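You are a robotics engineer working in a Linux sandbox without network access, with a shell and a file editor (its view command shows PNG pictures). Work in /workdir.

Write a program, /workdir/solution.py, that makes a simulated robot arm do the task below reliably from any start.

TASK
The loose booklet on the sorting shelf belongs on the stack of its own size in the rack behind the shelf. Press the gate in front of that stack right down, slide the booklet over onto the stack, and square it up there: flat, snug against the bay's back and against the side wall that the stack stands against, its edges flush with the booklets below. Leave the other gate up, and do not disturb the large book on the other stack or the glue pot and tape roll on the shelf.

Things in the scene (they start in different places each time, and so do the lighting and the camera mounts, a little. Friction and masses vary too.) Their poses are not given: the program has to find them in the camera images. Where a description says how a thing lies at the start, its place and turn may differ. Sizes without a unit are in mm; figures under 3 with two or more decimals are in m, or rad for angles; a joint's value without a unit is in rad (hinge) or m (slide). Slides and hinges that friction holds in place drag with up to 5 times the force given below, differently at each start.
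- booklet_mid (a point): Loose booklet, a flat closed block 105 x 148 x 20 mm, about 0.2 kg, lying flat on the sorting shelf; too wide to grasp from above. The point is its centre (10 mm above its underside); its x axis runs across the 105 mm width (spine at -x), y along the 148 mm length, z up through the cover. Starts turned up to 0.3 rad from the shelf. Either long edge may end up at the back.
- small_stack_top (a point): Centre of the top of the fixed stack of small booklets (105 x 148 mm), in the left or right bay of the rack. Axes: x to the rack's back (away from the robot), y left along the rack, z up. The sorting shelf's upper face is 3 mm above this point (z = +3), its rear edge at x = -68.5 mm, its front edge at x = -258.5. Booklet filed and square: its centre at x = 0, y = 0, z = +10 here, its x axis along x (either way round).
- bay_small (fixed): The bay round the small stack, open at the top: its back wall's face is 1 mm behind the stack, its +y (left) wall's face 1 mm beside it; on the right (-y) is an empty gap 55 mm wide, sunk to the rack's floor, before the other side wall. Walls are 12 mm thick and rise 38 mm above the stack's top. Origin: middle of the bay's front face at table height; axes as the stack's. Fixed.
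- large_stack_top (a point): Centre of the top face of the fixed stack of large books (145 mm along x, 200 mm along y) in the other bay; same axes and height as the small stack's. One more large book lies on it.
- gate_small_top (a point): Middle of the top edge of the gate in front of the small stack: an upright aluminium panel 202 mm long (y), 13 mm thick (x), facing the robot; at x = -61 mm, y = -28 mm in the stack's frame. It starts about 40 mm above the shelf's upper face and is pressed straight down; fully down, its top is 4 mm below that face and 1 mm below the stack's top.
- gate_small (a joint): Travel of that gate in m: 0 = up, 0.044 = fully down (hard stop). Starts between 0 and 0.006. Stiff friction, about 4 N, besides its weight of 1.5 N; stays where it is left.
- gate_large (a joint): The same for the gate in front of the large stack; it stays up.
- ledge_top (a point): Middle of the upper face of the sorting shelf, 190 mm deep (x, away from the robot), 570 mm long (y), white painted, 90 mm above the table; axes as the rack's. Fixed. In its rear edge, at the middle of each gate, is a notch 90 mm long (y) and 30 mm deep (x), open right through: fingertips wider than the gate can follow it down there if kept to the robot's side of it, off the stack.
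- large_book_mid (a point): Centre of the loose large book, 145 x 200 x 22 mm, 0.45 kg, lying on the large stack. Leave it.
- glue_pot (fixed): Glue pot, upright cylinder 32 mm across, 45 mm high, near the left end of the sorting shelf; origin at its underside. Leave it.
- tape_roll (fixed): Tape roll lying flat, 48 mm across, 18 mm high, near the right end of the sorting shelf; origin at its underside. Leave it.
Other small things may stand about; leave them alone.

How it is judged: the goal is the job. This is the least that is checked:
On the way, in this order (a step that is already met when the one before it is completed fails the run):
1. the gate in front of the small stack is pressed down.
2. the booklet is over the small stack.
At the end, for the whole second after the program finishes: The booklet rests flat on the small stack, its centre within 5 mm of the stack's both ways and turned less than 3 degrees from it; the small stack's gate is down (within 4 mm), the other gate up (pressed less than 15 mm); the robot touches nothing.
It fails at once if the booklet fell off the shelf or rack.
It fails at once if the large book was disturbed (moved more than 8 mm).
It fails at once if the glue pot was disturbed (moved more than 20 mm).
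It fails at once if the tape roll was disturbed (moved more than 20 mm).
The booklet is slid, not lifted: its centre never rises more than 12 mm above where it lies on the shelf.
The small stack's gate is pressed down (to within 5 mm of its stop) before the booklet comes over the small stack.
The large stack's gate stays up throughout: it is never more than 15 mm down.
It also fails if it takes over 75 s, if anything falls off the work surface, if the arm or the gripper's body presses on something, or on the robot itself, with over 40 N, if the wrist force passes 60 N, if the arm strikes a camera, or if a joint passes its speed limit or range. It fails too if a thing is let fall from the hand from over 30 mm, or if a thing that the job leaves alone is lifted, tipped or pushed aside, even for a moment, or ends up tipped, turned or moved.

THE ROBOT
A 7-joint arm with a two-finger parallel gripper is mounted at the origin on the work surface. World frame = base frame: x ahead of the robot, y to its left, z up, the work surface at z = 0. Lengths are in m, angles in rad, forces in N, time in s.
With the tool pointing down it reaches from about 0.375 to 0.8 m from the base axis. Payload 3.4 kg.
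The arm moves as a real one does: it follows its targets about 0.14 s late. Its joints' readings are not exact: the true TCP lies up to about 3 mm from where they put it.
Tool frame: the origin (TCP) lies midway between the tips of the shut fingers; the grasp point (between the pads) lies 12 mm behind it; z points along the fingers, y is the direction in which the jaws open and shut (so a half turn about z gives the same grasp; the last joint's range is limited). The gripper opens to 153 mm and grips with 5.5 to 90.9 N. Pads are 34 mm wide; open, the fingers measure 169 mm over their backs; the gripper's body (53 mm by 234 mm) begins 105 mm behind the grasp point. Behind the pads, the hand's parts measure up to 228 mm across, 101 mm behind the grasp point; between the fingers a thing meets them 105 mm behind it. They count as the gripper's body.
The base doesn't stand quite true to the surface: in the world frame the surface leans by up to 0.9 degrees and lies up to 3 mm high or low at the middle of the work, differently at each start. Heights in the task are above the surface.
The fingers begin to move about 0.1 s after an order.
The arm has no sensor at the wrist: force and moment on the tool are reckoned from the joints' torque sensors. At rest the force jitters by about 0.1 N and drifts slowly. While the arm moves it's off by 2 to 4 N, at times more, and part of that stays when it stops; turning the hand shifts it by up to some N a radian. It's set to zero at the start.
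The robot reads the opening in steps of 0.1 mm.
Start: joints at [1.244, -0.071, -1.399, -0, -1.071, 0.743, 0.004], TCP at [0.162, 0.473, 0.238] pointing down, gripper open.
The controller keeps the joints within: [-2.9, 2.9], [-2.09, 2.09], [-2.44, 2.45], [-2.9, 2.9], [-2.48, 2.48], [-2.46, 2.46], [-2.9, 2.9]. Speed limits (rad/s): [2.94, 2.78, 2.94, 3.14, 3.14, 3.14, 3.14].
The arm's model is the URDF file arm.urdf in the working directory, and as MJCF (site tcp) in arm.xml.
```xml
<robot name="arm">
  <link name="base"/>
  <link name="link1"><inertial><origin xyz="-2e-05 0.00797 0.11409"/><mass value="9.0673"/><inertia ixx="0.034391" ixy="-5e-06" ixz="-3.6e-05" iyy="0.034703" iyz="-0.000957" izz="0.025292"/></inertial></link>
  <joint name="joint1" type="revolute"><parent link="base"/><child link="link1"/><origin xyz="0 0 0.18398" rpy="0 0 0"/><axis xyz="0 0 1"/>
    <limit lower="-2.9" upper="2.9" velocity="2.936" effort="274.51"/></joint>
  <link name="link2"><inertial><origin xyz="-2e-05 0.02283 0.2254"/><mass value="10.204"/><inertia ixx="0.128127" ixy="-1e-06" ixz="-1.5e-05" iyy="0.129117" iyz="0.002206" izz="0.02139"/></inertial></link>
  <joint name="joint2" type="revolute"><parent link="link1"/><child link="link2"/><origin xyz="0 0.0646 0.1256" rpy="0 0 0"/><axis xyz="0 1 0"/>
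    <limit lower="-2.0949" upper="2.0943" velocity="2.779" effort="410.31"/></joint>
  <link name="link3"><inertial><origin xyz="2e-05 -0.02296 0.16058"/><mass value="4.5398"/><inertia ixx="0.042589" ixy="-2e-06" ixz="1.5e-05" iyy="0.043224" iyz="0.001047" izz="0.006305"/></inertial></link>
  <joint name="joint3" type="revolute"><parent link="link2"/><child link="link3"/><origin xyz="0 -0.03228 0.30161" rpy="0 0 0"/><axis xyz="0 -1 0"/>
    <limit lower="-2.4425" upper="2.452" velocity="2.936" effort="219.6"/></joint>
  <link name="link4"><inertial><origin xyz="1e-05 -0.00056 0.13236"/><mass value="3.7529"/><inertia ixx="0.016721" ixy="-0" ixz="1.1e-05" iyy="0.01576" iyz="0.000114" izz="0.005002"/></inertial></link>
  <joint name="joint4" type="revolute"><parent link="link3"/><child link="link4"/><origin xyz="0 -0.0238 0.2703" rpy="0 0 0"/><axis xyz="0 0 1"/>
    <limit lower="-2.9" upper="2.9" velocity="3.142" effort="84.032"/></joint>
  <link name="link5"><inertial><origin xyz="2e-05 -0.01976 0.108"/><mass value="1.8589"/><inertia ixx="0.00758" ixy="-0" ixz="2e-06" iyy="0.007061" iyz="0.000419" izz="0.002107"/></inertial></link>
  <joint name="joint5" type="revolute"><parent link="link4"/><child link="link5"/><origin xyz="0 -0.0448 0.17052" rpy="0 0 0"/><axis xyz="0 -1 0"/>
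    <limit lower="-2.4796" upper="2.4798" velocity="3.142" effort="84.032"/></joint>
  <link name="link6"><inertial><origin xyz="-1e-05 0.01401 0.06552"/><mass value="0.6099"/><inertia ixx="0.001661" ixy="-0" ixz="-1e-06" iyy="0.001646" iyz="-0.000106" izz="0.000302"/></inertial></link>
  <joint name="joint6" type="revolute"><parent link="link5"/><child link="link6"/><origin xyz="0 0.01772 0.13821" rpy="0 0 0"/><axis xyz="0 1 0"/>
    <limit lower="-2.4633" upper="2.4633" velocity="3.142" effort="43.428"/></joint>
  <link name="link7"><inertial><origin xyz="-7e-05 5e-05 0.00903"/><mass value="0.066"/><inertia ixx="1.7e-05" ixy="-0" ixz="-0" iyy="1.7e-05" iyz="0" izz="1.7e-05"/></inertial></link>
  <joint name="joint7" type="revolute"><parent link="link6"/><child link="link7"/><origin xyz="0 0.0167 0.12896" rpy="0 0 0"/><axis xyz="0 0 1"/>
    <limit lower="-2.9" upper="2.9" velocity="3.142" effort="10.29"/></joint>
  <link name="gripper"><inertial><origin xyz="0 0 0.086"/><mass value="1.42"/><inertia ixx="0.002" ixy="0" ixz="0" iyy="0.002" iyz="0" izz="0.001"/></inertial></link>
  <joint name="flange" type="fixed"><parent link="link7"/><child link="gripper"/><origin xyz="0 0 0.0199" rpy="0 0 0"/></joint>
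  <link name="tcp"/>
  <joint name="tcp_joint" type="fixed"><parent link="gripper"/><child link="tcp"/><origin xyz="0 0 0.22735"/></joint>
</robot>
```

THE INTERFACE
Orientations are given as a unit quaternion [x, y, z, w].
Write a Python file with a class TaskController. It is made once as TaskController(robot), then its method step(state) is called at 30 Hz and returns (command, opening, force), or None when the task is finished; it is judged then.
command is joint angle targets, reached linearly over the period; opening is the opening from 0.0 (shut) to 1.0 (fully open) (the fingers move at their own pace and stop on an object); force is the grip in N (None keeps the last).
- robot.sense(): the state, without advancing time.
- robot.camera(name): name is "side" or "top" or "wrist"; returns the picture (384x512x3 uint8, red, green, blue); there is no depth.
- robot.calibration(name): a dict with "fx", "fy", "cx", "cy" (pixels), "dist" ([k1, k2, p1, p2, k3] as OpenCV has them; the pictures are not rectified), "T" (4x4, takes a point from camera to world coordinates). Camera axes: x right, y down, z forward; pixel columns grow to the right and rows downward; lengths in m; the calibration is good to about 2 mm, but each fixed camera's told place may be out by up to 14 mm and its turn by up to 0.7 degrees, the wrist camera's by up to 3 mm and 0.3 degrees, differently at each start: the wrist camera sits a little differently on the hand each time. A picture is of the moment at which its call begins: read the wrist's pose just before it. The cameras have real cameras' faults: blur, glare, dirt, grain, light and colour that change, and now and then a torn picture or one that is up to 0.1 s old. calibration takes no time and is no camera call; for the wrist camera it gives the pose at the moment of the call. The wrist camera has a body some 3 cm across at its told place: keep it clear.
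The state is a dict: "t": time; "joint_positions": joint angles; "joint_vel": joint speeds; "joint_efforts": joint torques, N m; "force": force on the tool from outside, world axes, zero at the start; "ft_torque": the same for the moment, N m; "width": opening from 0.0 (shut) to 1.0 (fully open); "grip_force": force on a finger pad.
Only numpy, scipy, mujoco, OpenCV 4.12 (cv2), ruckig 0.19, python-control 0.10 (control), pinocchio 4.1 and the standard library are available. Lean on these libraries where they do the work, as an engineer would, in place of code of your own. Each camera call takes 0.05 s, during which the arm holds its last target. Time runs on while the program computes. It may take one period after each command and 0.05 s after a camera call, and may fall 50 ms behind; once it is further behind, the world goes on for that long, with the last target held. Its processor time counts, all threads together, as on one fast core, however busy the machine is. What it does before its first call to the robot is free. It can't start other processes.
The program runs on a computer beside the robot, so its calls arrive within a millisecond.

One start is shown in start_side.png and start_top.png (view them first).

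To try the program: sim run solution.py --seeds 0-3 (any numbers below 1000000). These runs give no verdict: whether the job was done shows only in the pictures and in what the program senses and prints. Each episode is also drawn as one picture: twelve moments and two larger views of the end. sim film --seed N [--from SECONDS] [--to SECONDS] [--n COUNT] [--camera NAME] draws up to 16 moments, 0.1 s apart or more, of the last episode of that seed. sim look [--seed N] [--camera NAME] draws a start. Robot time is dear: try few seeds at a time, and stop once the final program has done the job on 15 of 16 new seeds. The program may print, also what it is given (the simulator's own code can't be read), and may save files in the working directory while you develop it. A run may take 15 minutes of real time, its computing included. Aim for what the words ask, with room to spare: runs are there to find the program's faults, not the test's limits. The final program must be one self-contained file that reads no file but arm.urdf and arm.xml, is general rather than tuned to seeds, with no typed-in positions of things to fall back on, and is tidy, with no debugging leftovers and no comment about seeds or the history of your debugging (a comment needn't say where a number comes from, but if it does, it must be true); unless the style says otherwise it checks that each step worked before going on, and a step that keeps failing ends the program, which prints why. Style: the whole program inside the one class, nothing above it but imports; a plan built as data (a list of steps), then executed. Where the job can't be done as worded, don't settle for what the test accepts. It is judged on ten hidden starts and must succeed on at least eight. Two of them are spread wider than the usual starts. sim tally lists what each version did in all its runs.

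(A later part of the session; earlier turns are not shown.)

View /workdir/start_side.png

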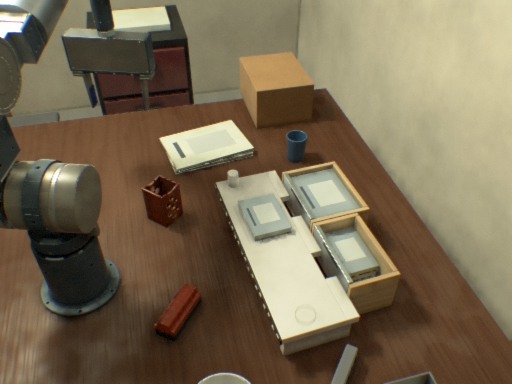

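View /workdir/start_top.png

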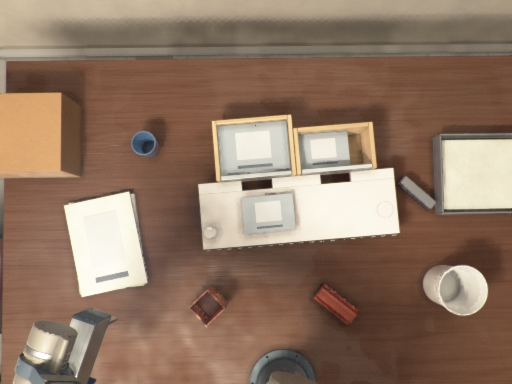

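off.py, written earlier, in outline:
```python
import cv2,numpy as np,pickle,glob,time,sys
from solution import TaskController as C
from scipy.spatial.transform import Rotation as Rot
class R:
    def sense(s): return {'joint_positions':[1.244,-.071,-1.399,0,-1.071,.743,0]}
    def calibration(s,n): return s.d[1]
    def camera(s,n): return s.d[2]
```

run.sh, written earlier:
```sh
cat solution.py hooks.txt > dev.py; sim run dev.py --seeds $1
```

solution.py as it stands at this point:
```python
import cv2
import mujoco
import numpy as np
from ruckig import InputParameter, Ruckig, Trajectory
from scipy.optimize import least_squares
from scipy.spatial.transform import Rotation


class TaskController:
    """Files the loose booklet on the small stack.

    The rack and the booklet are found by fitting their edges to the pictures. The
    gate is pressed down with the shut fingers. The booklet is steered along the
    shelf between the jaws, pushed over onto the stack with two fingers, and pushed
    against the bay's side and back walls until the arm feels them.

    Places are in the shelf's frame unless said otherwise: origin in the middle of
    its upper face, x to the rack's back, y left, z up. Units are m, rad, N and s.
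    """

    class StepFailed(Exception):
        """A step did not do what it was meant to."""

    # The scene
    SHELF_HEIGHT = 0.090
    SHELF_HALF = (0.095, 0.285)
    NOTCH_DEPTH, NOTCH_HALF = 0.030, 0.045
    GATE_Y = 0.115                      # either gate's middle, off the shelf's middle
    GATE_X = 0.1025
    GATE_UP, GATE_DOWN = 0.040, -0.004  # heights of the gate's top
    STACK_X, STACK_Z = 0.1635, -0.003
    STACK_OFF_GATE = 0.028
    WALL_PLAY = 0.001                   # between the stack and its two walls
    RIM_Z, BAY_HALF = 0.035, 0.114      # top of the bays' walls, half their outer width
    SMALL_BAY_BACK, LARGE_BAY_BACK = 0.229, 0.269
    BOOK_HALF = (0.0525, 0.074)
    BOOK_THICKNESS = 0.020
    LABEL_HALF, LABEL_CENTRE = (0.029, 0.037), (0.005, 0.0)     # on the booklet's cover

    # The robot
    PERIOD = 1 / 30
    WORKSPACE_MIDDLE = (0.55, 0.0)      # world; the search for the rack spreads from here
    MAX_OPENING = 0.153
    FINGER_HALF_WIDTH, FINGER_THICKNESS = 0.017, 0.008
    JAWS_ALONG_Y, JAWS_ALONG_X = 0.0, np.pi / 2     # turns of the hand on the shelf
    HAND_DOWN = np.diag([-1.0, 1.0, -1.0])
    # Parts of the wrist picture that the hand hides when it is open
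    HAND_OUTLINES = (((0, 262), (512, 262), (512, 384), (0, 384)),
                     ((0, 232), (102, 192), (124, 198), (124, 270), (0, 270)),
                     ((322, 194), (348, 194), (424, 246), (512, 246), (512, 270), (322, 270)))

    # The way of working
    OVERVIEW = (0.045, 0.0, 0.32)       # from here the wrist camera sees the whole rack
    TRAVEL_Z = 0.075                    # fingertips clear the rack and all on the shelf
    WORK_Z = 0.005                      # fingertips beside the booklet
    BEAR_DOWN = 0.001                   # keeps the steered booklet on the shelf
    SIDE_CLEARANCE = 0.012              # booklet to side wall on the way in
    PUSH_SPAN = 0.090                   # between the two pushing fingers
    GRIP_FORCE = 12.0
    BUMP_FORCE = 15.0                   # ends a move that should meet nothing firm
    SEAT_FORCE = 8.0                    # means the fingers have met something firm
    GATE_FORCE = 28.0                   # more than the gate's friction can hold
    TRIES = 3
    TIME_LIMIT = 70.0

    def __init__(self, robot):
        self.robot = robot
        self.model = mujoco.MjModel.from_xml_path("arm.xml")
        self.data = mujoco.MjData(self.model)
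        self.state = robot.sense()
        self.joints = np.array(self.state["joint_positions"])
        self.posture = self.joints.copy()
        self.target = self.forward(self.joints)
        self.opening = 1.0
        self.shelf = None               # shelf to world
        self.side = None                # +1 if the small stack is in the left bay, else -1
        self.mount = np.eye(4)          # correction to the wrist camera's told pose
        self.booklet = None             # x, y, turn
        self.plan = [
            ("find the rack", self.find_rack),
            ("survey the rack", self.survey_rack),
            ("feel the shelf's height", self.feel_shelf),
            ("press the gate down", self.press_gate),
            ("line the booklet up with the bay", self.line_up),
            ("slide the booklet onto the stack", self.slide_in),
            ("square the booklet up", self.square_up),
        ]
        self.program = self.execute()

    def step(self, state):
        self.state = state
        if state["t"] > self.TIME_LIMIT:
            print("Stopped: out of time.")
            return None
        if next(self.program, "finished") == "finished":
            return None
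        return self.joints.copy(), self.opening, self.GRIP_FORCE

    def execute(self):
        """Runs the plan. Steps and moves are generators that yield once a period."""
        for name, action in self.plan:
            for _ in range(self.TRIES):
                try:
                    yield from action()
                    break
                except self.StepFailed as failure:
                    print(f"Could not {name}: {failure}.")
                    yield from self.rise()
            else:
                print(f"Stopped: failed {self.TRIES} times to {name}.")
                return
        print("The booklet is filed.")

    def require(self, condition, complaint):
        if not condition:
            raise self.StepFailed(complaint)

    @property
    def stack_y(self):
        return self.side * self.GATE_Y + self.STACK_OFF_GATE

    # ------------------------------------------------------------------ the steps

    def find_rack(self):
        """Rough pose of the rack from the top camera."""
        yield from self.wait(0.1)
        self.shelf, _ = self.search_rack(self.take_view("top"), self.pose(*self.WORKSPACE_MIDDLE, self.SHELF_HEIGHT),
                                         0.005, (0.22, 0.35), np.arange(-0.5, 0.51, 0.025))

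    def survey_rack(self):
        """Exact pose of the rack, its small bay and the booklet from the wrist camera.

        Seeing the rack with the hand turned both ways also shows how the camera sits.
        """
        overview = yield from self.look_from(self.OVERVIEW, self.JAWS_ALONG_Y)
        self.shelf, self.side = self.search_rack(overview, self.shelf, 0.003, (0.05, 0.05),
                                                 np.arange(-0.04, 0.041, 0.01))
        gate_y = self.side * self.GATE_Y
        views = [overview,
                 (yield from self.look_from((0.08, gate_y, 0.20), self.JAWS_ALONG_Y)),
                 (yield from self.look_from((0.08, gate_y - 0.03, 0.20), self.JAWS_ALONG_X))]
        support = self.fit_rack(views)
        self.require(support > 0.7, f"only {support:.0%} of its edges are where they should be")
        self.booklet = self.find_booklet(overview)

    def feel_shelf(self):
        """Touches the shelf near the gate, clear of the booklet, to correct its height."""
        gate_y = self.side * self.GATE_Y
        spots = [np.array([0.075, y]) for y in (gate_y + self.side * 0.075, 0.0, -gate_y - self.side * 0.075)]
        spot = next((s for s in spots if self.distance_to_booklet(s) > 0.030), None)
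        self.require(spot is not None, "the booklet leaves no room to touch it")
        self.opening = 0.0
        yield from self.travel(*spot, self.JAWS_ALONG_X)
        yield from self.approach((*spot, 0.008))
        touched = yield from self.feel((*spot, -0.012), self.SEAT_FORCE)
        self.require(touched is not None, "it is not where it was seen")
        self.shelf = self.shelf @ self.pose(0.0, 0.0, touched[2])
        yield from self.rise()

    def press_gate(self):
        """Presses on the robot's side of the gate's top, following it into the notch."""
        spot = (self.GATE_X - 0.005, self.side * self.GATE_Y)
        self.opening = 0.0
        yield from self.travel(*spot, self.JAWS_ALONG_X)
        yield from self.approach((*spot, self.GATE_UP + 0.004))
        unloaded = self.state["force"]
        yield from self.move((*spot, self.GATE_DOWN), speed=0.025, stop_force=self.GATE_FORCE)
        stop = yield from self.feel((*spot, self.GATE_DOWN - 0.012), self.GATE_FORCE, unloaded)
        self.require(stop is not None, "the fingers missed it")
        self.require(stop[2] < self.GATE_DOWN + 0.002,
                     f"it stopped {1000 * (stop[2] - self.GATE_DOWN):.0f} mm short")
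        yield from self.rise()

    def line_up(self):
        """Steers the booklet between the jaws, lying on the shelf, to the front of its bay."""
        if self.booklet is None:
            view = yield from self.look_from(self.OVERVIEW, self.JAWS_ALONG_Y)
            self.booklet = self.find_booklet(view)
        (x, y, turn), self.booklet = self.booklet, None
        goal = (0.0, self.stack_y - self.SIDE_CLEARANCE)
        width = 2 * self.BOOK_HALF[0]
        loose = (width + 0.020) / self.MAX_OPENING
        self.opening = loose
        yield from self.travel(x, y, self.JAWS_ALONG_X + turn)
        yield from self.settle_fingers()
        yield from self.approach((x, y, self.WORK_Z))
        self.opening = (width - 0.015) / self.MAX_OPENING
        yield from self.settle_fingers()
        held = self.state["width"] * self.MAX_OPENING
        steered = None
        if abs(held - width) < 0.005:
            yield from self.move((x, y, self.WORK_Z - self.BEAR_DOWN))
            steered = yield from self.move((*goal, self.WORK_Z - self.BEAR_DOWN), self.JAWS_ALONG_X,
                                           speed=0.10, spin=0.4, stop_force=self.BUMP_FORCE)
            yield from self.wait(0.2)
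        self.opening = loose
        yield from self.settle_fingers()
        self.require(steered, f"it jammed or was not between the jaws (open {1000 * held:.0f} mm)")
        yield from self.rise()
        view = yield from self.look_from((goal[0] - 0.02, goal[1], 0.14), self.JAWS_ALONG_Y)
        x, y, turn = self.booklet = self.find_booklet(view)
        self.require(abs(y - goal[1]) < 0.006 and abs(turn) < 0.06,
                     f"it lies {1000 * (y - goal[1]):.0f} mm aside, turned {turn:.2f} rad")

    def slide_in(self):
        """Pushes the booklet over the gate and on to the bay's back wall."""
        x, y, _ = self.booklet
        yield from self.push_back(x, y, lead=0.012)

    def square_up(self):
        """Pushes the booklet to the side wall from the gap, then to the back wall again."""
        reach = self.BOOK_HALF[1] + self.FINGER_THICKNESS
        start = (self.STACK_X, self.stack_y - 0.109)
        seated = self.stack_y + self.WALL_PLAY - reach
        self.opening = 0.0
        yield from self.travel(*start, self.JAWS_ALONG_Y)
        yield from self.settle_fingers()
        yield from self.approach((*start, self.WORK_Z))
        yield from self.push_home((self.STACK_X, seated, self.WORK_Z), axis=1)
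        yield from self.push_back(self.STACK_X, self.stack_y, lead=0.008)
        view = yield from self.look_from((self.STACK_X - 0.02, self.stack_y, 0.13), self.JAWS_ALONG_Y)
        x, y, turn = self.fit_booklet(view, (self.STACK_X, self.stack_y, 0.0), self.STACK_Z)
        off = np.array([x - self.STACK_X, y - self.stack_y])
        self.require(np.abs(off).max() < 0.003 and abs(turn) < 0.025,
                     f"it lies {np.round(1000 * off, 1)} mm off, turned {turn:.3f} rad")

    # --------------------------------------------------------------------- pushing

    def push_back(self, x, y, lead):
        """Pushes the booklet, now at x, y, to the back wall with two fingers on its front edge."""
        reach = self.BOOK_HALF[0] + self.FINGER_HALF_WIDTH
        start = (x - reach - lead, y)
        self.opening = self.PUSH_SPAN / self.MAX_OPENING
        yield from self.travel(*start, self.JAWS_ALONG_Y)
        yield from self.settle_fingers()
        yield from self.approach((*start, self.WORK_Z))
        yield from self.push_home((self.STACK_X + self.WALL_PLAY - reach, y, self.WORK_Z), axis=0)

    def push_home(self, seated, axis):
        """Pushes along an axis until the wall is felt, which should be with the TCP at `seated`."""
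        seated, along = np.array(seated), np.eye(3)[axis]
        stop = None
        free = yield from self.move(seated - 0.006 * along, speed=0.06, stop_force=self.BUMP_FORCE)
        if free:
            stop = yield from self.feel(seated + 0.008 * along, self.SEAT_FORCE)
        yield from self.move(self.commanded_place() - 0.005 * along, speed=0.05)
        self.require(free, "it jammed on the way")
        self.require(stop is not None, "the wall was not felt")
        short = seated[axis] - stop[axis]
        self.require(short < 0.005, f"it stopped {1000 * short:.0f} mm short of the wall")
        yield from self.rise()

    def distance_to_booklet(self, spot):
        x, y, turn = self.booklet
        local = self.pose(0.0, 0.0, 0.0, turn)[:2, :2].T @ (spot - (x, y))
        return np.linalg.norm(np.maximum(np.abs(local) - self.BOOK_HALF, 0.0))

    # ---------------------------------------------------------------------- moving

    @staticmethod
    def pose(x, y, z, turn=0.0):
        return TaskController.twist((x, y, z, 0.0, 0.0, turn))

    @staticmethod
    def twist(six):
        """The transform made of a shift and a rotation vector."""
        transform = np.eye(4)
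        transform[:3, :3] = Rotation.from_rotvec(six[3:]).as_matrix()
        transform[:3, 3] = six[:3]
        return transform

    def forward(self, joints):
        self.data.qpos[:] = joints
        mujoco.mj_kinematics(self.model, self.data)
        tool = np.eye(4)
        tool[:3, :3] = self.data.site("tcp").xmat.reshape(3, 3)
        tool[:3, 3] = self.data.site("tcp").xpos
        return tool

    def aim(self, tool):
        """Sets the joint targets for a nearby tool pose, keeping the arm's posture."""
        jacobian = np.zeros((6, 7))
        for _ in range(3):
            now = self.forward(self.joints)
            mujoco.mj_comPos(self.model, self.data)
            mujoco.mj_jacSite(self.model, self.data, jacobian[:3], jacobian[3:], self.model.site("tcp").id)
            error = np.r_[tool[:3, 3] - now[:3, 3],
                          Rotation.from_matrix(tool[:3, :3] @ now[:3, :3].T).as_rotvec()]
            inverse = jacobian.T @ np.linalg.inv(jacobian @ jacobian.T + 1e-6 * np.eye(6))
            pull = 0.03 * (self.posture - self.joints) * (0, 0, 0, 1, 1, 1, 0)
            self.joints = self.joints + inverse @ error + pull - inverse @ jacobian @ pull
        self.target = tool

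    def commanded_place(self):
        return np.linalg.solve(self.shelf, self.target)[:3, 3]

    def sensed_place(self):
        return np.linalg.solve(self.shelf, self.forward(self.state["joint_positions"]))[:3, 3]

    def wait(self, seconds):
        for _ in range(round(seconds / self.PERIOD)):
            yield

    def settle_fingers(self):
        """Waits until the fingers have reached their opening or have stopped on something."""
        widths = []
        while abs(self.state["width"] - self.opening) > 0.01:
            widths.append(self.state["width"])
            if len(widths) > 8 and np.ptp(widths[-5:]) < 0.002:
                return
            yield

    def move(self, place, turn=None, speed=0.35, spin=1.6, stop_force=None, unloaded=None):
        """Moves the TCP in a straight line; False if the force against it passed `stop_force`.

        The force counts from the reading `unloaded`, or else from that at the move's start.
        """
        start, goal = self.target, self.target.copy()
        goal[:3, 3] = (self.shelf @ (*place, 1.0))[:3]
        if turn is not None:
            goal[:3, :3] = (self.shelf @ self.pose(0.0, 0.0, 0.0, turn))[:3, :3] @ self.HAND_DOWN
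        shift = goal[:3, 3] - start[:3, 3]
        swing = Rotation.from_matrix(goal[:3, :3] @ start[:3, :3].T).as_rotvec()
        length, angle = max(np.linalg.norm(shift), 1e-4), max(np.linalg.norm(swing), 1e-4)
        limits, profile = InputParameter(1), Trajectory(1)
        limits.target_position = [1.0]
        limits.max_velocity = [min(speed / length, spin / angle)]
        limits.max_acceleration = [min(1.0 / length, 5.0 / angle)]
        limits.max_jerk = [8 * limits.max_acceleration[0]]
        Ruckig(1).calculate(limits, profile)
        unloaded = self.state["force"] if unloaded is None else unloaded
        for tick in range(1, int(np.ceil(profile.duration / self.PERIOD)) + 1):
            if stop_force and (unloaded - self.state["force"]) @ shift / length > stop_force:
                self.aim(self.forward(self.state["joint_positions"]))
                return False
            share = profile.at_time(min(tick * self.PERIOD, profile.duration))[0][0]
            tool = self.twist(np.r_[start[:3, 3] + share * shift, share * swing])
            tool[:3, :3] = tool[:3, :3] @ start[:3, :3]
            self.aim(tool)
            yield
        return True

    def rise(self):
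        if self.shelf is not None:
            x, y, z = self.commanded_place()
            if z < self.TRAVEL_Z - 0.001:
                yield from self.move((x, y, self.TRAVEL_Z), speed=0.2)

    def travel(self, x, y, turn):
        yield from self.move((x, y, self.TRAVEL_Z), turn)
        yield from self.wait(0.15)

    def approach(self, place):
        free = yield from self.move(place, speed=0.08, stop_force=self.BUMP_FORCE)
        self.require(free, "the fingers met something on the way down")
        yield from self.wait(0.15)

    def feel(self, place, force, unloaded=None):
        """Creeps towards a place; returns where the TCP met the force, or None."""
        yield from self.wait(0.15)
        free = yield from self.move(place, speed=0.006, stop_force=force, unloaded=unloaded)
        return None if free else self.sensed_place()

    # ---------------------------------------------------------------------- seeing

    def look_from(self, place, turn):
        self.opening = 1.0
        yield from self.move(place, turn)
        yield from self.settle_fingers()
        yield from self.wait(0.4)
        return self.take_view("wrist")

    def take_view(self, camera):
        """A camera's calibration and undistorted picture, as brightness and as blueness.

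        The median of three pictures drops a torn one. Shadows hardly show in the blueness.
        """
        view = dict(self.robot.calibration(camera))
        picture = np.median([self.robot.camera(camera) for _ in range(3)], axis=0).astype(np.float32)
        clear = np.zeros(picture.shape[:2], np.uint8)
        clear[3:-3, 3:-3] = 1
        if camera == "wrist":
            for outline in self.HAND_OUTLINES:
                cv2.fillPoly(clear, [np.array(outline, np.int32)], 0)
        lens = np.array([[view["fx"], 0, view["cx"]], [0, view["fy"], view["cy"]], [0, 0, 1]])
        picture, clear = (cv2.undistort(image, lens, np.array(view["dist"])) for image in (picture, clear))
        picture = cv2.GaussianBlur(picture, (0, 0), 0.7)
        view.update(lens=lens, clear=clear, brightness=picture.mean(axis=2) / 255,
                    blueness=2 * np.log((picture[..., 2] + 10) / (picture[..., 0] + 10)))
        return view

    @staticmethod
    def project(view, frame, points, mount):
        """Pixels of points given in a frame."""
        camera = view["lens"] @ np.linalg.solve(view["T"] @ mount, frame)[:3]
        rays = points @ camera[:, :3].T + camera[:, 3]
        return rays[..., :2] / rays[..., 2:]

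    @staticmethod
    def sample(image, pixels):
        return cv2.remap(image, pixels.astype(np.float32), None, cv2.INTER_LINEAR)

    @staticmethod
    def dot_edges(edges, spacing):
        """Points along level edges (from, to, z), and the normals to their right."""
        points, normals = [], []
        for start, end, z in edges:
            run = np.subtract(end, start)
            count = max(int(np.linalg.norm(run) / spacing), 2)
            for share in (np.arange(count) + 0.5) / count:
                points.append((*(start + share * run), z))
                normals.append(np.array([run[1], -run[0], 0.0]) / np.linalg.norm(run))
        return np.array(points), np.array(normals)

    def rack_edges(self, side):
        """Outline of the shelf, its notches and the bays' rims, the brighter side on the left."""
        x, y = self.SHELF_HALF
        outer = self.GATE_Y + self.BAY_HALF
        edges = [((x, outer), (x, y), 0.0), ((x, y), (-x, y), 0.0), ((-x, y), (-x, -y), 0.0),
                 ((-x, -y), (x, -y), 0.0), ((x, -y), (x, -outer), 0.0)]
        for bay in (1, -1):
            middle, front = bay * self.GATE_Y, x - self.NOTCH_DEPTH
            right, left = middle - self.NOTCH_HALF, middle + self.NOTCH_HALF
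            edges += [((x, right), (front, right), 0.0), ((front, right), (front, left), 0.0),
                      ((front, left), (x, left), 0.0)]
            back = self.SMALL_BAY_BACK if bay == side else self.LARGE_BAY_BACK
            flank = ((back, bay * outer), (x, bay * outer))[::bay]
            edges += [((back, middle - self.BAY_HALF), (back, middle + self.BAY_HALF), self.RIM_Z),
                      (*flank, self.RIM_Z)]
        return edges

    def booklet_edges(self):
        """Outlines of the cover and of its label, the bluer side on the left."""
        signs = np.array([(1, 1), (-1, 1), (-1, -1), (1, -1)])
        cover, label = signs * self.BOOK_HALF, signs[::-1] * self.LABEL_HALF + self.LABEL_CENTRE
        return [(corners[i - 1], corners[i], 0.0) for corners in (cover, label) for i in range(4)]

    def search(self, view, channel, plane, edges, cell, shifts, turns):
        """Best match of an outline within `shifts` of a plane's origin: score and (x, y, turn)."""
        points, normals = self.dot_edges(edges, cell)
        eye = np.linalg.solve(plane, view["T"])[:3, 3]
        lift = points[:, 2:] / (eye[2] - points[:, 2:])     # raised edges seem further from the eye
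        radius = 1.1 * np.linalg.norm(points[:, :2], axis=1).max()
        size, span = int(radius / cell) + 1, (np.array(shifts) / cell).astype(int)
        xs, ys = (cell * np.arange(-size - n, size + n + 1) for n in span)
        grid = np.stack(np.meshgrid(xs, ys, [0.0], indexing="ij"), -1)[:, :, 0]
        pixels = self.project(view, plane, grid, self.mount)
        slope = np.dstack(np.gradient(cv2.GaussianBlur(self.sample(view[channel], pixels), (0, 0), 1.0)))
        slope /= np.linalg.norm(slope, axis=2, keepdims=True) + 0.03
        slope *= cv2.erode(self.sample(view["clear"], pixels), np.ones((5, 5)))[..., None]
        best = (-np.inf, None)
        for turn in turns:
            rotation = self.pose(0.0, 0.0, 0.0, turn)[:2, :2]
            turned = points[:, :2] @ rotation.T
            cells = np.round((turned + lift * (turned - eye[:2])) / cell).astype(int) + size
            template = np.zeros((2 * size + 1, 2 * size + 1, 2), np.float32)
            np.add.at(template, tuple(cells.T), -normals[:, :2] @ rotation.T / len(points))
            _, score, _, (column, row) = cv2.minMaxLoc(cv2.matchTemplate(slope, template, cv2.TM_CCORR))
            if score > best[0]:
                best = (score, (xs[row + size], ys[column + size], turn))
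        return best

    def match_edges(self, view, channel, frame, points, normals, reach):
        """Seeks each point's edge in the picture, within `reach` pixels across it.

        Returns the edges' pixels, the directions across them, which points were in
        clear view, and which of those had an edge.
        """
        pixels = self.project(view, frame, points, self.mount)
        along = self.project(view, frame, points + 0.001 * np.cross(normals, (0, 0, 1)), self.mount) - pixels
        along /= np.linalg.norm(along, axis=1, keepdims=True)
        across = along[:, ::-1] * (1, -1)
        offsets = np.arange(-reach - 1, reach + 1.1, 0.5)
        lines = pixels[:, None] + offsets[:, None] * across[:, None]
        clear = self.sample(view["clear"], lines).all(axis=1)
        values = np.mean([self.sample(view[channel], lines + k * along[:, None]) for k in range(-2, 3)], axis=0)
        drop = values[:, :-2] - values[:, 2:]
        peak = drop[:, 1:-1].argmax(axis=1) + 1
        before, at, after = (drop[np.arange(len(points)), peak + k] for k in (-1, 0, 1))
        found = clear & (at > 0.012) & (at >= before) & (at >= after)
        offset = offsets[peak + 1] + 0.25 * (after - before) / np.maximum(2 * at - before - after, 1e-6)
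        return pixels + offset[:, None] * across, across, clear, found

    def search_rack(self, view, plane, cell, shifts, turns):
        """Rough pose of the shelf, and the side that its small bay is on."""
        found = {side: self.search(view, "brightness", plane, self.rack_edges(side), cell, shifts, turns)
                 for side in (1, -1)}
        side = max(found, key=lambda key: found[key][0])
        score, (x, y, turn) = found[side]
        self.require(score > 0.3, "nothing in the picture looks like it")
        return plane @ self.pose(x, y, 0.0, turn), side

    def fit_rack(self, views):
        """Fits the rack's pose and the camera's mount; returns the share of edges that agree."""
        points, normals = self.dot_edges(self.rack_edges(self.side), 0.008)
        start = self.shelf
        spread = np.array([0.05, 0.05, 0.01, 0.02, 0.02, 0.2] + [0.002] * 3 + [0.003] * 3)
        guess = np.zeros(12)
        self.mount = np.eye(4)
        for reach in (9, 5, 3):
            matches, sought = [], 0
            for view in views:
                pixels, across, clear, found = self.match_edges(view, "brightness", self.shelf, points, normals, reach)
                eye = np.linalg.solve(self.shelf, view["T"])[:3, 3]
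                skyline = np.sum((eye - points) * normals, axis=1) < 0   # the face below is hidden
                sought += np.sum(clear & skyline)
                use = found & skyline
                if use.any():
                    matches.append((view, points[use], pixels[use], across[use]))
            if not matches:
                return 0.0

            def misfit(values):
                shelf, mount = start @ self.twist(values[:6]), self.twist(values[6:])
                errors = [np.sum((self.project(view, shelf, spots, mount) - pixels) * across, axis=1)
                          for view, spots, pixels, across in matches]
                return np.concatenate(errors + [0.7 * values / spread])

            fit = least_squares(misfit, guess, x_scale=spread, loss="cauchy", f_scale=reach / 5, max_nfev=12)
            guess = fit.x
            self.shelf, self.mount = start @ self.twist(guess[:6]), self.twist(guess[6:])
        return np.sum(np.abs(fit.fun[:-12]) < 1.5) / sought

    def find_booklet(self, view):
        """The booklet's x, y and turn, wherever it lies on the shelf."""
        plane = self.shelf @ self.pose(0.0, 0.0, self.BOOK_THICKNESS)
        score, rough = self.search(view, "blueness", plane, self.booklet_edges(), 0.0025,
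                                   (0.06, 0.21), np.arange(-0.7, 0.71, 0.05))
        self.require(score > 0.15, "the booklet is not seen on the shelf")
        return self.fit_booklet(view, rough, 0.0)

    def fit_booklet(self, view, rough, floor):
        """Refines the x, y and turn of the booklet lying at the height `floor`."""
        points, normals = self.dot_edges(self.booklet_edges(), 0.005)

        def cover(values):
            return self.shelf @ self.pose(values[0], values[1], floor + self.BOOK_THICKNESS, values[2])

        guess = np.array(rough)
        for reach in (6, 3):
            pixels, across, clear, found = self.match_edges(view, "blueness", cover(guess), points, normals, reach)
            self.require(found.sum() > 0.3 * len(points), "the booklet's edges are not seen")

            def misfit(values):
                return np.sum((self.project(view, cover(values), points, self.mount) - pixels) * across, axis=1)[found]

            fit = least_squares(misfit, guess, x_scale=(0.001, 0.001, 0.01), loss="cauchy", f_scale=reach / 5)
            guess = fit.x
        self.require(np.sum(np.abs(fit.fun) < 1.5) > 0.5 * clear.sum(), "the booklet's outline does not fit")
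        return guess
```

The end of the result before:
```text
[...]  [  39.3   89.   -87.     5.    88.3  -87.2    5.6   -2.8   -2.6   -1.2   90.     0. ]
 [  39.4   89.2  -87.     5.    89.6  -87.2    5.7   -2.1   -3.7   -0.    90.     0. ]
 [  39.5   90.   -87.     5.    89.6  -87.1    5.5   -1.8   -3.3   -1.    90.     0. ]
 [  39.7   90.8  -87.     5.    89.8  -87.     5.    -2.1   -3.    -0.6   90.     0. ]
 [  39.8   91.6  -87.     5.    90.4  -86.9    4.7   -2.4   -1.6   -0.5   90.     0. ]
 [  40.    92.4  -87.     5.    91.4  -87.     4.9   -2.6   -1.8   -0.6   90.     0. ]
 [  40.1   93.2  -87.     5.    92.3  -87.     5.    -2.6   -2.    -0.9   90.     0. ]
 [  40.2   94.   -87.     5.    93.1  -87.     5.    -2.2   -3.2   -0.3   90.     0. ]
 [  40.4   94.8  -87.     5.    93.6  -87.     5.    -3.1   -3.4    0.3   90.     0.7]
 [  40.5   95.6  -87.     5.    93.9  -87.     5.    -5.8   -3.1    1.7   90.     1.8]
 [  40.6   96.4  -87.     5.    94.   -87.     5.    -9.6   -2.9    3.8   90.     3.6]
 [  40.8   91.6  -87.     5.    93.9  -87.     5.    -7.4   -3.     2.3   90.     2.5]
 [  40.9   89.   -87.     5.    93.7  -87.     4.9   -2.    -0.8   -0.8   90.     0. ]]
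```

```bash
cd /workdir; python3 - <<'E'
s=open('solution.py').read()
s=s.replace('STACK_OFF_GATE = 0.028','STACK_OFF_GATE = 0.027')
s=s.replace('FINGER_THICKNESS = 0.017, 0.008','FINGER_THICKNESS = 0.017, 0.009')
s=s.replace('''    RIM_Z, BAY''','''    GAP_WIDTH = 0.055                   # right of the stack
    RIM_Z, BAY''',1)
s=s.replace("self.stack_y - 0.109)","self.stack_y - self.BOOK_HALF[1] - (self.SIDE_CLEARANCE + self.GAP_WIDTH) / 2)")
s=s.replace('''        (x, y, turn), self.booklet = self.booklet, None
''','''        x, y, turn = self.grip_pose()
        self.booklet = None
''')
s=s.replace('loose = (width + 0.020)','loose = (width + 2 * self.JAW_CLEARANCE)')
s=s.replace('''    PUSH_SPAN =''','''    JAW_CLEARANCE = 0.010               # each open jaw to the booklet
    PUSH_SPAN =''',1)
s=s.replace('''    def distance_to_booklet''','''    def grip_pose(self):
        """Where to straddle the booklet: at its middle, unless the rear finger would meet a gate."""
        x, y, turn = self.booklet
        rear = (x + (self.BOOK_HALF[0] + self.JAW_CLEARANCE + self.FINGER_THICKNESS) * np.cos(turn)
                + self.FINGER_HALF_WIDTH * abs(np.sin(turn)))
        room = self.SHELF_HALF[0] - rear
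        shift = np.clip(0.008 - room, 0.0, 0.6 * self.JAW_CLEARANCE)
        self.require(room + shift > 0.002, "there is no room for a finger behind it")
        return x - shift * np.cos(turn), y - shift * np.sin(turn), turn

    def distance_to_booklet''')
s=s.replace("# --------------------------------------------------------------------- pushing","# -------------------------------------------------------- handling the booklet")
open('solution.py','w').write(s)
E
cat > kin.py <<'E'
from off import *
import itertools
lim=np.array([2.9,2.09,2.44,2.9,2.48,2.46,2.9]); vl=np.array([2.94,2.78,2.94,3.14,3.14,3.14,3.14])
for x,y,yaw,side in itertools.product((.39,.60),(-.15,.15),(-.2,.2),(1,-1)):
    c=C(R()); c.state['force']=np.zeros(3); c.shelf=c.pose(x,y,.09,yaw); c.side=side; g=side*.115; sy=c.stack_y; h=np.pi/2
    Q=[c.joints]; err=0
    for p,t in [(c.OVERVIEW,0),((.08,g,.2),0),((.08,g-.03,.2),h),((.075,side*.19,.075),h),((.0975,g,-.01),h),((0,0,.075),h+.5),((0,0,.005),h+.5),((-.02,sy,.14),0),((-.08,sy,.005),0),((.1635,sy-.11,.075),0),((.1435,sy,.13),0)]:
        for _ in c.move(p,t): Q.append(c.joints); err=max(err,np.abs(c.forward(c.joints)-c.target).max())
    Q=np.array(Q); print(x,y,yaw,side,'range',round((abs(Q)/lim).max(),2),'speed',round((abs(np.diff(Q,axis=0))*30/vl).max(),2),'err',round(err,5))
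E
python3 kin.py; bash run.sh 100-103 | grep -v search
```

```text
0.39 -0.15 -0.2 1 range 0.88 speed 0.6 err 0.0
0.39 -0.15 -0.2 -1 range 0.85 speed 0.53 err 0.0
0.39 -0.15 0.2 1 range 0.93 speed 0.6 err 0.0
0.39 -0.15 0.2 -1 range 0.91 speed 0.52 err 0.0
0.39 0.15 -0.2 1 range 0.79 speed 0.58 err 0.0
0.39 0.15 -0.2 -1 range 0.91 speed 0.53 err 0.0
0.39 0.15 0.2 1 range 0.82 speed 0.59 err 0.0
0.39 0.15 0.2 -1 range 0.88 speed 0.53 err 0.0
0.6 -0.15 -0.2 1 range 0.73 speed 0.57 err 0.0
0.6 -0.15 -0.2 -1 range 0.73 speed 0.67 err 0.0
0.6 -0.15 0.2 1 range 0.87 speed 0.57 err 0.0
0.6 -0.15 0.2 -1 range 1.08 speed 25.43 err 0.48438
0.6 0.15 -0.2 1 range 0.58 speed 0.56 err 0.0
0.6 0.15 -0.2 -1 range 0.67 speed 0.52 err 0.0
0.6 0.15 0.2 1 range 0.7 speed 0.57 err 0.0
0.6 0.15 0.2 -1 range 0.7 speed 0.63 err 0.0
seed 100: ran (43.35 s, 0.18 s of it while the program computed)
  peaks (forces smoothed over 0.04 s; joint_speed as a share of its limit): {'wrist_N': 30.75, 'joint_speed': 0.52}
  printed:
    [0.0] find the rack
    [0.1] survey the rack
       rack 0.97 1 [0.4892 0.0984 0.0874] [ 0.001   0.0134 -0.0859] [-1.2012 -2.5921 -0.2351]
       booklet [-19.0159  88.2371 -63.9278] rel stack [-182.5159  -53.7629]
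    [6.5] feel the shelf's height
       feel goal [ 75. 190. -12.] got [ 74.9548 190.0038   1.7416] F [-3.3062 -0.0713 12.2939]
    [11.1] press the gate down
       feel goal [ 97.5 115.  -16. ] got [ 97.6762 114.8715  -3.9041] F [-8.7107 -0.2661 29.5944]
    [16.2] line the booklet up with the bay
       booklet [  1.2282 130.2244  -0.5038] rel stack [-162.2718  -11.7756]
    [22.7] slide the booklet onto the stack
       feel goal [103.     130.2244   5.    ] got [ 94.8424 130.1517   5.0115] F [-14.4034   5.5117   7.523 ]
    [30.7] square the booklet up
       feel goal [163.5  68.    5. ] got [163.3865  59.1014   4.8939] F [-4.0023 -8.7933  4.3963]
       feel goal [103. 142.   5.] got [ 94.8677 141.8613   4.9466] F [-12.8673   4.3188   4.4073]
       booklet [164.9077 142.1226  -5.6863] rel stack [1.4077 0.1226]
    The booklet is filed.
    end 41.9 data/r1799216067816401508.pk
seed 101: ran (43.43 s, 0.12 s of it while the program computed)
  peaks (forces smoothed over 0.04 s; joint_speed as a share of its limit): {'wrist_N': 29.95, 'joint_speed': 0.52}
  printed:
    [0.0] find the rack
    [0.1] survey the rack
       rack 1.0 1 [0.4332 0.1024 0.0848] [-0.0043 -0.0097 -0.0219] [-1.4933 -2.3667 -0.3158]
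       booklet [ -7.5421  36.9849 197.9128] rel stack [-171.0421 -105.0151]
    [6.3] feel the shelf's height
       feel goal [ 75. 190. -12.] got [ 74.8995 189.9373   1.2164] F [-3.3812 -1.0427  8.9105]
    [10.9] press the gate down
       feel goal [ 97.5 115.  -16. ] got [ 97.9079 115.0398  -3.9844] F [-9.198  -3.9765 29.9737]
    [16.0] line the booklet up with the bay
       booklet [  1.2148 130.594   -1.0062] rel stack [-162.2852  -11.406 ]
    [23.0] slide the booklet onto the stack
       feel goal [103.    130.594   5.   ] got [ 94.8915 130.6175   4.9941] F [-4.4581  0.7828  4.4663]
    [30.7] square the booklet up
       feel goal [163.5  68.    5. ] got [163.4955  59.1767   5.0205] F [  3.9866 -10.7877   5.12  ]
       feel goal [103. 142.   5.] got [ 94.9542 141.8995   4.9374] F [-4.8399 -1.0363  5.5035]
       booklet [164.4414 142.2613  -2.4717] rel stack [0.9414 0.2613]
    The booklet is filed.
    end 41.975 data/r1799216067944261748.pk
seed 102: ran (43.63 s, 0.23 s of it while the program computed)
  peaks (forces smoothed over 0.04 s; joint_speed as a share of its limit): {'wrist_N': 31.18, 'joint_speed': 0.52}
  printed:
    [0.0] find the rack
    [0.1] survey the rack
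       rack 1.0 1 [ 0.4725 -0.0801  0.0823] [ 0.0105  0.0045 -0.064 ] [ 0.3134  0.7813 -0.0472]
       booklet [-15.0317  23.4892 261.6733] rel stack [-178.5317 -118.5108]
    [6.8] feel the shelf's height
       feel goal [ 75. 190. -12.] got [ 75.0777 190.0663   4.1271] F [-2.2128  0.8614 11.4023]
    [11.0] press the gate down
       feel goal [ 97.5 115.  -16. ] got [ 97.7148 114.9343  -3.9069] F [-8.3903  4.3244 29.1133]
    [16.0] line the booklet up with the bay
       booklet [  2.0525 130.5494   2.6769] rel stack [-161.4475  -11.4506]
    [23.2] slide the booklet onto the stack
       feel goal [103.     130.5494   5.    ] got [ 94.1583 130.4737   4.994 ] F [-8.1691  3.7276  7.415 ]
    [30.9] square the booklet up
       feel goal [163.5  68.    5. ] got [163.1134  59.4524   4.9984] F [ -0.7917 -10.7273   1.532 ]
       feel goal [103. 142.   5.] got [ 94.256  141.8547   4.9114] F [-7.2911  0.7609  5.8346]
       booklet [164.8122 142.1154   5.1732] rel stack [1.3122 0.1154]
    The booklet is filed.
    end 42.1833 data/r1799216068141319992.pk
seed 103: ran (43.33 s, 0.19 s of it while the program computed)
  peaks (forces smoothed over 0.04 s; joint_speed as a share of its limit): {'wrist_N': 30.24, 'joint_speed': 0.52}
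  printed:
    [0.0] find the rack
    [0.1] survey the rack
       rack 0.99 1 [ 0.4681 -0.0148  0.0847] [ 0.002  -0.0023  0.0759] [-1.4637 -1.6054 -0.3478]
       booklet [ -21.9111   65.9479 -178.5082] rel stack [-185.4111  -76.0521]
    [6.5] feel the shelf's height
       feel goal [ 75. 190. -12.] got [ 74.8008 189.9793   1.9013] F [-2.9852  0.2506  9.3187]
    [11.0] press the gate down
       feel goal [ 97.5 115.  -16. ] got [ 97.6879 114.9519  -3.9555] F [-8.7468 -1.4521 27.5149]
    [16.1] line the booklet up with the bay
       booklet [  1.0406 130.722    0.1317] rel stack [-162.4594  -11.278 ]
    [22.8] slide the booklet onto the stack
       feel goal [103.    130.722   5.   ] got [ 94.5213 130.7484   4.993 ] F [-12.6899  -2.0745   8.0503]
    [30.6] square the booklet up
       feel goal [163.5  68.    5. ] got [163.568   59.2279   5.0482] F [ -1.06   -12.8166   4.1314]
       feel goal [103. 142.   5.] got [ 94.5207 141.9403   4.9563] F [-10.9108  -1.5167   6.2635]
       booklet [165.1866 142.1629  -8.5507] rel stack [1.6866 0.1629]
    The booklet is filed.
    end 41.875 data/r1799216067968938473.pk
seed 100 drawn, picture: /workdir/pics/film_11_100.png
seed 101 drawn, picture: /workdir/pics/film_11_101.png
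seed 102 drawn, picture: /workdir/pics/film_11_102.png
seed 103 drawn, picture: /workdir/pics/film_11_103.png
4 run
```

```bash
cd /workdir; python3 - <<'E'
s=open('solution.py').read()
s=s.replace('''        jacobian = np.zeros((6, 7))
        for _ in range(3):
            now = self.forward(self.joints)''','''        joints, jacobian = self.joints, np.zeros((6, 7))
        for _ in range(3):
            now = self.forward(joints)''')
s=s.replace('''(self.posture - self.joints) * (0, 0, 0, 1, 1, 1, 0)
            self.joints = self.joints + inverse @ error + pull - inverse @ jacobian @ pull
        self.target = tool
''','''(self.posture - joints) * (0, 0, 0, 1, 1, 1, 0)
            joints = joints + inverse @ error + pull - inverse @ jacobian @ pull
        self.require(np.abs(joints - self.joints).max() < self.MAX_JOINT_SPEED * self.PERIOD
                     and np.all(np.abs(joints) < self.model.jnt_range[:, 1] - 0.02),
                     "the arm cannot reach there")
        self.joints, self.target = joints, tool
''')
s=s.replace('''    MAX_OPENING =''','''    MAX_JOINT_SPEED = 2.5
    MAX_OPENING =''',1)
s=s.replace("self.approach((*spot, 0.008))","self.approach((*spot, 0.012))")
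s=s.replace("off = np.array([x - self.STACK_X, y - self.stack_y])","off = np.array([x - self.STACK_X, y - self.stack_y]) - self.WALL_PLAY")
s=s.replace('''mm off, turned {turn:.3f} rad")
''','''mm off, turned {turn:.3f} rad")
        print(f"It lies {np.round(1000 * off, 1)} mm from the bay's corner, turned {np.degrees(turn):.1f} degrees.")
''')
s=s.replace('''                    yield from self.rise()
            else:''','''                    yield from self.retreat()
            else:''')
s=s.replace('''    def rise(self):
        if self.shelf is not None:
            x, y, z = self.commanded_place()
            if z < self.TRAVEL_Z - 0.001:
                yield from self.move((x, y, self.TRAVEL_Z), speed=0.2)
''','''    def rise(self):
        x, y, z = self.commanded_place()
        if z < self.TRAVEL_Z - 0.001:
            yield from self.move((x, y, self.TRAVEL_Z), speed=0.2)

    def retreat(self):
        """After a failure, lifts the fingers clear of the rack as far as the arm can."""
        if self.shelf is not None:
            with suppress(self.StepFailed):
                yield from self.rise()
''')
s="from contextlib import suppress\n\n"+s
open('solution.py','w').write(s)
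E
sed -n 1,260p solution.py; awk 'length>120' solution.py; sim run solution.py --seeds 200-203
```

```text
from contextlib import suppress

import cv2
import mujoco
import numpy as np
from ruckig import InputParameter, Ruckig, Trajectory
from scipy.optimize import least_squares
from scipy.spatial.transform import Rotation


class TaskController:
    """Files the loose booklet on the small stack.

    The rack and the booklet are found by fitting their edges to the pictures. The
    gate is pressed down with the shut fingers. The booklet is steered along the
    shelf between the jaws, pushed over onto the stack with two fingers, and pushed
    against the bay's side and back walls until the arm feels them.

    Places are in the shelf's frame unless said otherwise: origin in the middle of
    its upper face, x to the rack's back, y left, z up. Units are m, rad, N and s.
    """

    class StepFailed(Exception):
        """A step did not do what it was meant to."""

    # The scene
    SHELF_HEIGHT = 0.090
    SHELF_HALF = (0.095, 0.285)
    NOTCH_DEPTH, NOTCH_HALF = 0.030, 0.045
    GATE_Y = 0.115                      # either gate's middle, off the shelf's middle
    GATE_X = 0.1025
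    GATE_UP, GATE_DOWN = 0.040, -0.004  # heights of the gate's top
    STACK_X, STACK_Z = 0.1635, -0.003
    STACK_OFF_GATE = 0.027
    WALL_PLAY = 0.001                   # between the stack and its two walls
    GAP_WIDTH = 0.055                   # right of the stack
    RIM_Z, BAY_HALF = 0.035, 0.114      # top of the bays' walls, half their outer width
    SMALL_BAY_BACK, LARGE_BAY_BACK = 0.229, 0.269
    BOOK_HALF = (0.0525, 0.074)
    BOOK_THICKNESS = 0.020
    LABEL_HALF, LABEL_CENTRE = (0.029, 0.037), (0.005, 0.0)     # on the booklet's cover

    # The robot
    PERIOD = 1 / 30
    WORKSPACE_MIDDLE = (0.55, 0.0)      # world; the search for the rack spreads from here
    MAX_JOINT_SPEED = 2.5
    MAX_OPENING = 0.153
    FINGER_HALF_WIDTH, FINGER_THICKNESS = 0.017, 0.009
    JAWS_ALONG_Y, JAWS_ALONG_X = 0.0, np.pi / 2     # turns of the hand on the shelf
    HAND_DOWN = np.diag([-1.0, 1.0, -1.0])
    # Parts of the wrist picture that the hand hides when it is open
    HAND_OUTLINES = (((0, 262), (512, 262), (512, 384), (0, 384)),
                     ((0, 232), (102, 192), (124, 198), (124, 270), (0, 270)),
                     ((322, 194), (348, 194), (424, 246), (512, 246), (512, 270), (322, 270)))

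    # The way of working
    OVERVIEW = (0.045, 0.0, 0.32)       # from here the wrist camera sees the whole rack
    TRAVEL_Z = 0.075                    # fingertips clear the rack and all on the shelf
    WORK_Z = 0.005                      # fingertips beside the booklet
    BEAR_DOWN = 0.001                   # keeps the steered booklet on the shelf
    SIDE_CLEARANCE = 0.012              # booklet to side wall on the way in
    JAW_CLEARANCE = 0.010               # each open jaw to the booklet
    PUSH_SPAN = 0.090                   # between the two pushing fingers
    GRIP_FORCE = 12.0
    BUMP_FORCE = 15.0                   # ends a move that should meet nothing firm
    SEAT_FORCE = 8.0                    # means the fingers have met something firm
    GATE_FORCE = 28.0                   # more than the gate's friction can hold
    TRIES = 3
    TIME_LIMIT = 70.0

    def __init__(self, robot):
        self.robot = robot
        self.model = mujoco.MjModel.from_xml_path("arm.xml")
        self.data = mujoco.MjData(self.model)
        self.state = robot.sense()
        self.joints = np.array(self.state["joint_positions"])
        self.posture = self.joints.copy()
        self.target = self.forward(self.joints)
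        self.opening = 1.0
        self.shelf = None               # shelf to world
        self.side = None                # +1 if the small stack is in the left bay, else -1
        self.mount = np.eye(4)          # correction to the wrist camera's told pose
        self.booklet = None             # x, y, turn
        self.plan = [
            ("find the rack", self.find_rack),
            ("survey the rack", self.survey_rack),
            ("feel the shelf's height", self.feel_shelf),
            ("press the gate down", self.press_gate),
            ("line the booklet up with the bay", self.line_up),
            ("slide the booklet onto the stack", self.slide_in),
            ("square the booklet up", self.square_up),
        ]
        self.program = self.execute()

    def step(self, state):
        self.state = state
        if state["t"] > self.TIME_LIMIT:
            print("Stopped: out of time.")
            return None
        if next(self.program, "finished") == "finished":
            return None
        return self.joints.copy(), self.opening, self.GRIP_FORCE

    def execute(self):
        """Runs the plan. Steps and moves are generators that yield once a period."""
        for name, action in self.plan:
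            for _ in range(self.TRIES):
                try:
                    yield from action()
                    break
                except self.StepFailed as failure:
                    print(f"Could not {name}: {failure}.")
                    yield from self.retreat()
            else:
                print(f"Stopped: failed {self.TRIES} times to {name}.")
                return
        print("The booklet is filed.")

    def require(self, condition, complaint):
        if not condition:
            raise self.StepFailed(complaint)

    @property
    def stack_y(self):
        return self.side * self.GATE_Y + self.STACK_OFF_GATE

    # ------------------------------------------------------------------ the steps

    def find_rack(self):
        """Rough pose of the rack from the top camera."""
        yield from self.wait(0.1)
        self.shelf, _ = self.search_rack(self.take_view("top"), self.pose(*self.WORKSPACE_MIDDLE, self.SHELF_HEIGHT),
                                         0.005, (0.22, 0.35), np.arange(-0.5, 0.51, 0.025))

    def survey_rack(self):
        """Exact pose of the rack, its small bay and the booklet from the wrist camera.

        Seeing the rack with the hand turned both ways also shows how the camera sits.
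        """
        overview = yield from self.look_from(self.OVERVIEW, self.JAWS_ALONG_Y)
        self.shelf, self.side = self.search_rack(overview, self.shelf, 0.003, (0.05, 0.05),
                                                 np.arange(-0.04, 0.041, 0.01))
        gate_y = self.side * self.GATE_Y
        views = [overview,
                 (yield from self.look_from((0.08, gate_y, 0.20), self.JAWS_ALONG_Y)),
                 (yield from self.look_from((0.08, gate_y - 0.03, 0.20), self.JAWS_ALONG_X))]
        support = self.fit_rack(views)
        self.require(support > 0.7, f"only {support:.0%} of its edges are where they should be")
        self.booklet = self.find_booklet(overview)

    def feel_shelf(self):
        """Touches the shelf near the gate, clear of the booklet, to correct its height."""
        gate_y = self.side * self.GATE_Y
        spots = [np.array([0.075, y]) for y in (gate_y + self.side * 0.075, 0.0, -gate_y - self.side * 0.075)]
        spot = next((s for s in spots if self.distance_to_booklet(s) > 0.030), None)
        self.require(spot is not None, "the booklet leaves no room to touch it")
        self.opening = 0.0
        yield from self.travel(*spot, self.JAWS_ALONG_X)
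        yield from self.approach((*spot, 0.012))
        touched = yield from self.feel((*spot, -0.012), self.SEAT_FORCE)
        self.require(touched is not None, "it is not where it was seen")
        self.shelf = self.shelf @ self.pose(0.0, 0.0, touched[2])
        yield from self.rise()

    def press_gate(self):
        """Presses on the robot's side of the gate's top, following it into the notch."""
        spot = (self.GATE_X - 0.005, self.side * self.GATE_Y)
        self.opening = 0.0
        yield from self.travel(*spot, self.JAWS_ALONG_X)
        yield from self.approach((*spot, self.GATE_UP + 0.004))
        unloaded = self.state["force"]
        yield from self.move((*spot, self.GATE_DOWN), speed=0.025, stop_force=self.GATE_FORCE)
        stop = yield from self.feel((*spot, self.GATE_DOWN - 0.012), self.GATE_FORCE, unloaded)
        self.require(stop is not None, "the fingers missed it")
        self.require(stop[2] < self.GATE_DOWN + 0.002,
                     f"it stopped {1000 * (stop[2] - self.GATE_DOWN):.0f} mm short")
        yield from self.rise()

    def line_up(self):
        """Steers the booklet between the jaws, lying on the shelf, to the front of its bay."""
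        if self.booklet is None:
            view = yield from self.look_from(self.OVERVIEW, self.JAWS_ALONG_Y)
            self.booklet = self.find_booklet(view)
        x, y, turn = self.grip_pose()
        self.booklet = None
        goal = (0.0, self.stack_y - self.SIDE_CLEARANCE)
        width = 2 * self.BOOK_HALF[0]
        loose = (width + 2 * self.JAW_CLEARANCE) / self.MAX_OPENING
        self.opening = loose
        yield from self.travel(x, y, self.JAWS_ALONG_X + turn)
        yield from self.settle_fingers()
        yield from self.approach((x, y, self.WORK_Z))
        self.opening = (width - 0.015) / self.MAX_OPENING
        yield from self.settle_fingers()
        held = self.state["width"] * self.MAX_OPENING
        steered = None
        if abs(held - width) < 0.005:
            yield from self.move((x, y, self.WORK_Z - self.BEAR_DOWN))
            steered = yield from self.move((*goal, self.WORK_Z - self.BEAR_DOWN), self.JAWS_ALONG_X,
                                           speed=0.10, spin=0.4, stop_force=self.BUMP_FORCE)
            yield from self.wait(0.2)
        self.opening = loose
        yield from self.settle_fingers()
        self.require(steered, f"it jammed or was not between the jaws (open {1000 * held:.0f} mm)")
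        yield from self.rise()
        view = yield from self.look_from((goal[0] - 0.02, goal[1], 0.14), self.JAWS_ALONG_Y)
        x, y, turn = self.booklet = self.find_booklet(view)
        self.require(abs(y - goal[1]) < 0.006 and abs(turn) < 0.06,
                     f"it lies {1000 * (y - goal[1]):.0f} mm aside, turned {turn:.2f} rad")

    def slide_in(self):
        """Pushes the booklet over the gate and on to the bay's back wall."""
        x, y, _ = self.booklet
        yield from self.push_back(x, y, lead=0.012)

    def square_up(self):
        """Pushes the booklet to the side wall from the gap, then to the back wall again."""
        reach = self.BOOK_HALF[1] + self.FINGER_THICKNESS
        start = (self.STACK_X, self.stack_y - self.BOOK_HALF[1] - (self.SIDE_CLEARANCE + self.GAP_WIDTH) / 2)
        seated = self.stack_y + self.WALL_PLAY - reach
        self.opening = 0.0
        yield from self.travel(*start, self.JAWS_ALONG_Y)
        yield from self.settle_fingers()
        yield from self.approach((*start, self.WORK_Z))
        yield from self.push_home((self.STACK_X, seated, self.WORK_Z), axis=1)
        yield from self.push_back(self.STACK_X, self.stack_y, lead=0.008)
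        view = yield from self.look_from((self.STACK_X - 0.02, self.stack_y, 0.13), self.JAWS_ALONG_Y)
        x, y, turn = self.fit_booklet(view, (self.STACK_X, self.stack_y, 0.0), self.STACK_Z)
        off = np.array([x - self.STACK_X, y - self.stack_y]) - self.WALL_PLAY
        self.require(np.abs(off).max() < 0.003 and abs(turn) < 0.025,
                     f"it lies {np.round(1000 * off, 1)} mm off, turned {turn:.3f} rad")
        print(f"It lies {np.round(1000 * off, 1)} mm from the bay's corner, turned {np.degrees(turn):.1f} degrees.")

    # -------------------------------------------------------- handling the booklet

    def push_back(self, x, y, lead):
        """Pushes the booklet, now at x, y, to the back wall with two fingers on its front edge."""
        reach = self.BOOK_HALF[0] + self.FINGER_HALF_WIDTH
        start = (x - reach - lead, y)
        self.opening = self.PUSH_SPAN / self.MAX_OPENING
        yield from self.travel(*start, self.JAWS_ALONG_Y)
        yield from self.settle_fingers()
        yield from self.approach((*start, self.WORK_Z))
        yield from self.push_home((self.STACK_X + self.WALL_PLAY - reach, y, self.WORK_Z), axis=0)

    def push_home(self, seated, axis):
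        """Pushes along an axis until the wall is felt, which should be with the TCP at `seated`."""
        seated, along = np.array(seated), np.eye(3)[axis]
        stop = None
        free = yield from self.move(seated - 0.006 * along, speed=0.06, stop_force=self.BUMP_FORCE)
        if free:
            stop = yield from self.feel(seated + 0.008 * along, self.SEAT_FORCE)
        yield from self.move(self.commanded_place() - 0.005 * along, speed=0.05)
        self.require(free, "it jammed on the way")
        self.require(stop is not None, "the wall was not felt")
        short = seated[axis] - stop[axis]
        self.require(short < 0.005, f"it stopped {1000 * short:.0f} mm short of the wall")
        yield from self.rise()

    def grip_pose(self):
seed 200: ran (43.58 s, 0.28 s of it while the program computed)
  peaks (forces smoothed over 0.04 s; joint_speed as a share of its limit): {'wrist_N': 28.97, 'joint_speed': 0.52}
  printed:
    It lies [-0.1 -0.6] mm from the bay's corner, turned 0.2 degrees.
    The booklet is filed.
seed 201: ran (43.87 s, 0.33 s of it while the program computed)
  peaks (forces smoothed over 0.04 s; joint_speed as a share of its limit): {'wrist_N': 28.76, 'joint_speed': 0.52}
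  printed:
    It lies [ 0.7 -0.6] mm from the bay's corner, turned 0.2 degrees.
    The booklet is filed.
seed 202: ran (45.47 s, 0.33 s of it while the program computed)
  peaks (forces smoothed over 0.04 s; joint_speed as a share of its limit): {'wrist_N': 29.86, 'joint_speed': 0.52}
  printed:
    It lies [-0.2 -0.5] mm from the bay's corner, turned -0.3 degrees.
    The booklet is filed.
seed 203: ran (43.97 s, 0.2 s of it while the program computed)
  peaks (forces smoothed over 0.04 s; joint_speed as a share of its limit): {'wrist_N': 31.35, 'joint_speed': 0.52}
  printed:
    It lies [ 0.7 -0.4] mm from the bay's corner, turned 0.2 degrees.
    The booklet is filed.
seed 200 drawn, picture: /workdir/pics/film_15_200.png
seed 201 drawn, picture: /workdir/pics/film_15_201.png
seed 202 drawn, picture: /workdir/pics/film_15_202.png
seed 203 drawn, picture: /workdir/pics/film_15_203.png
4 run
```

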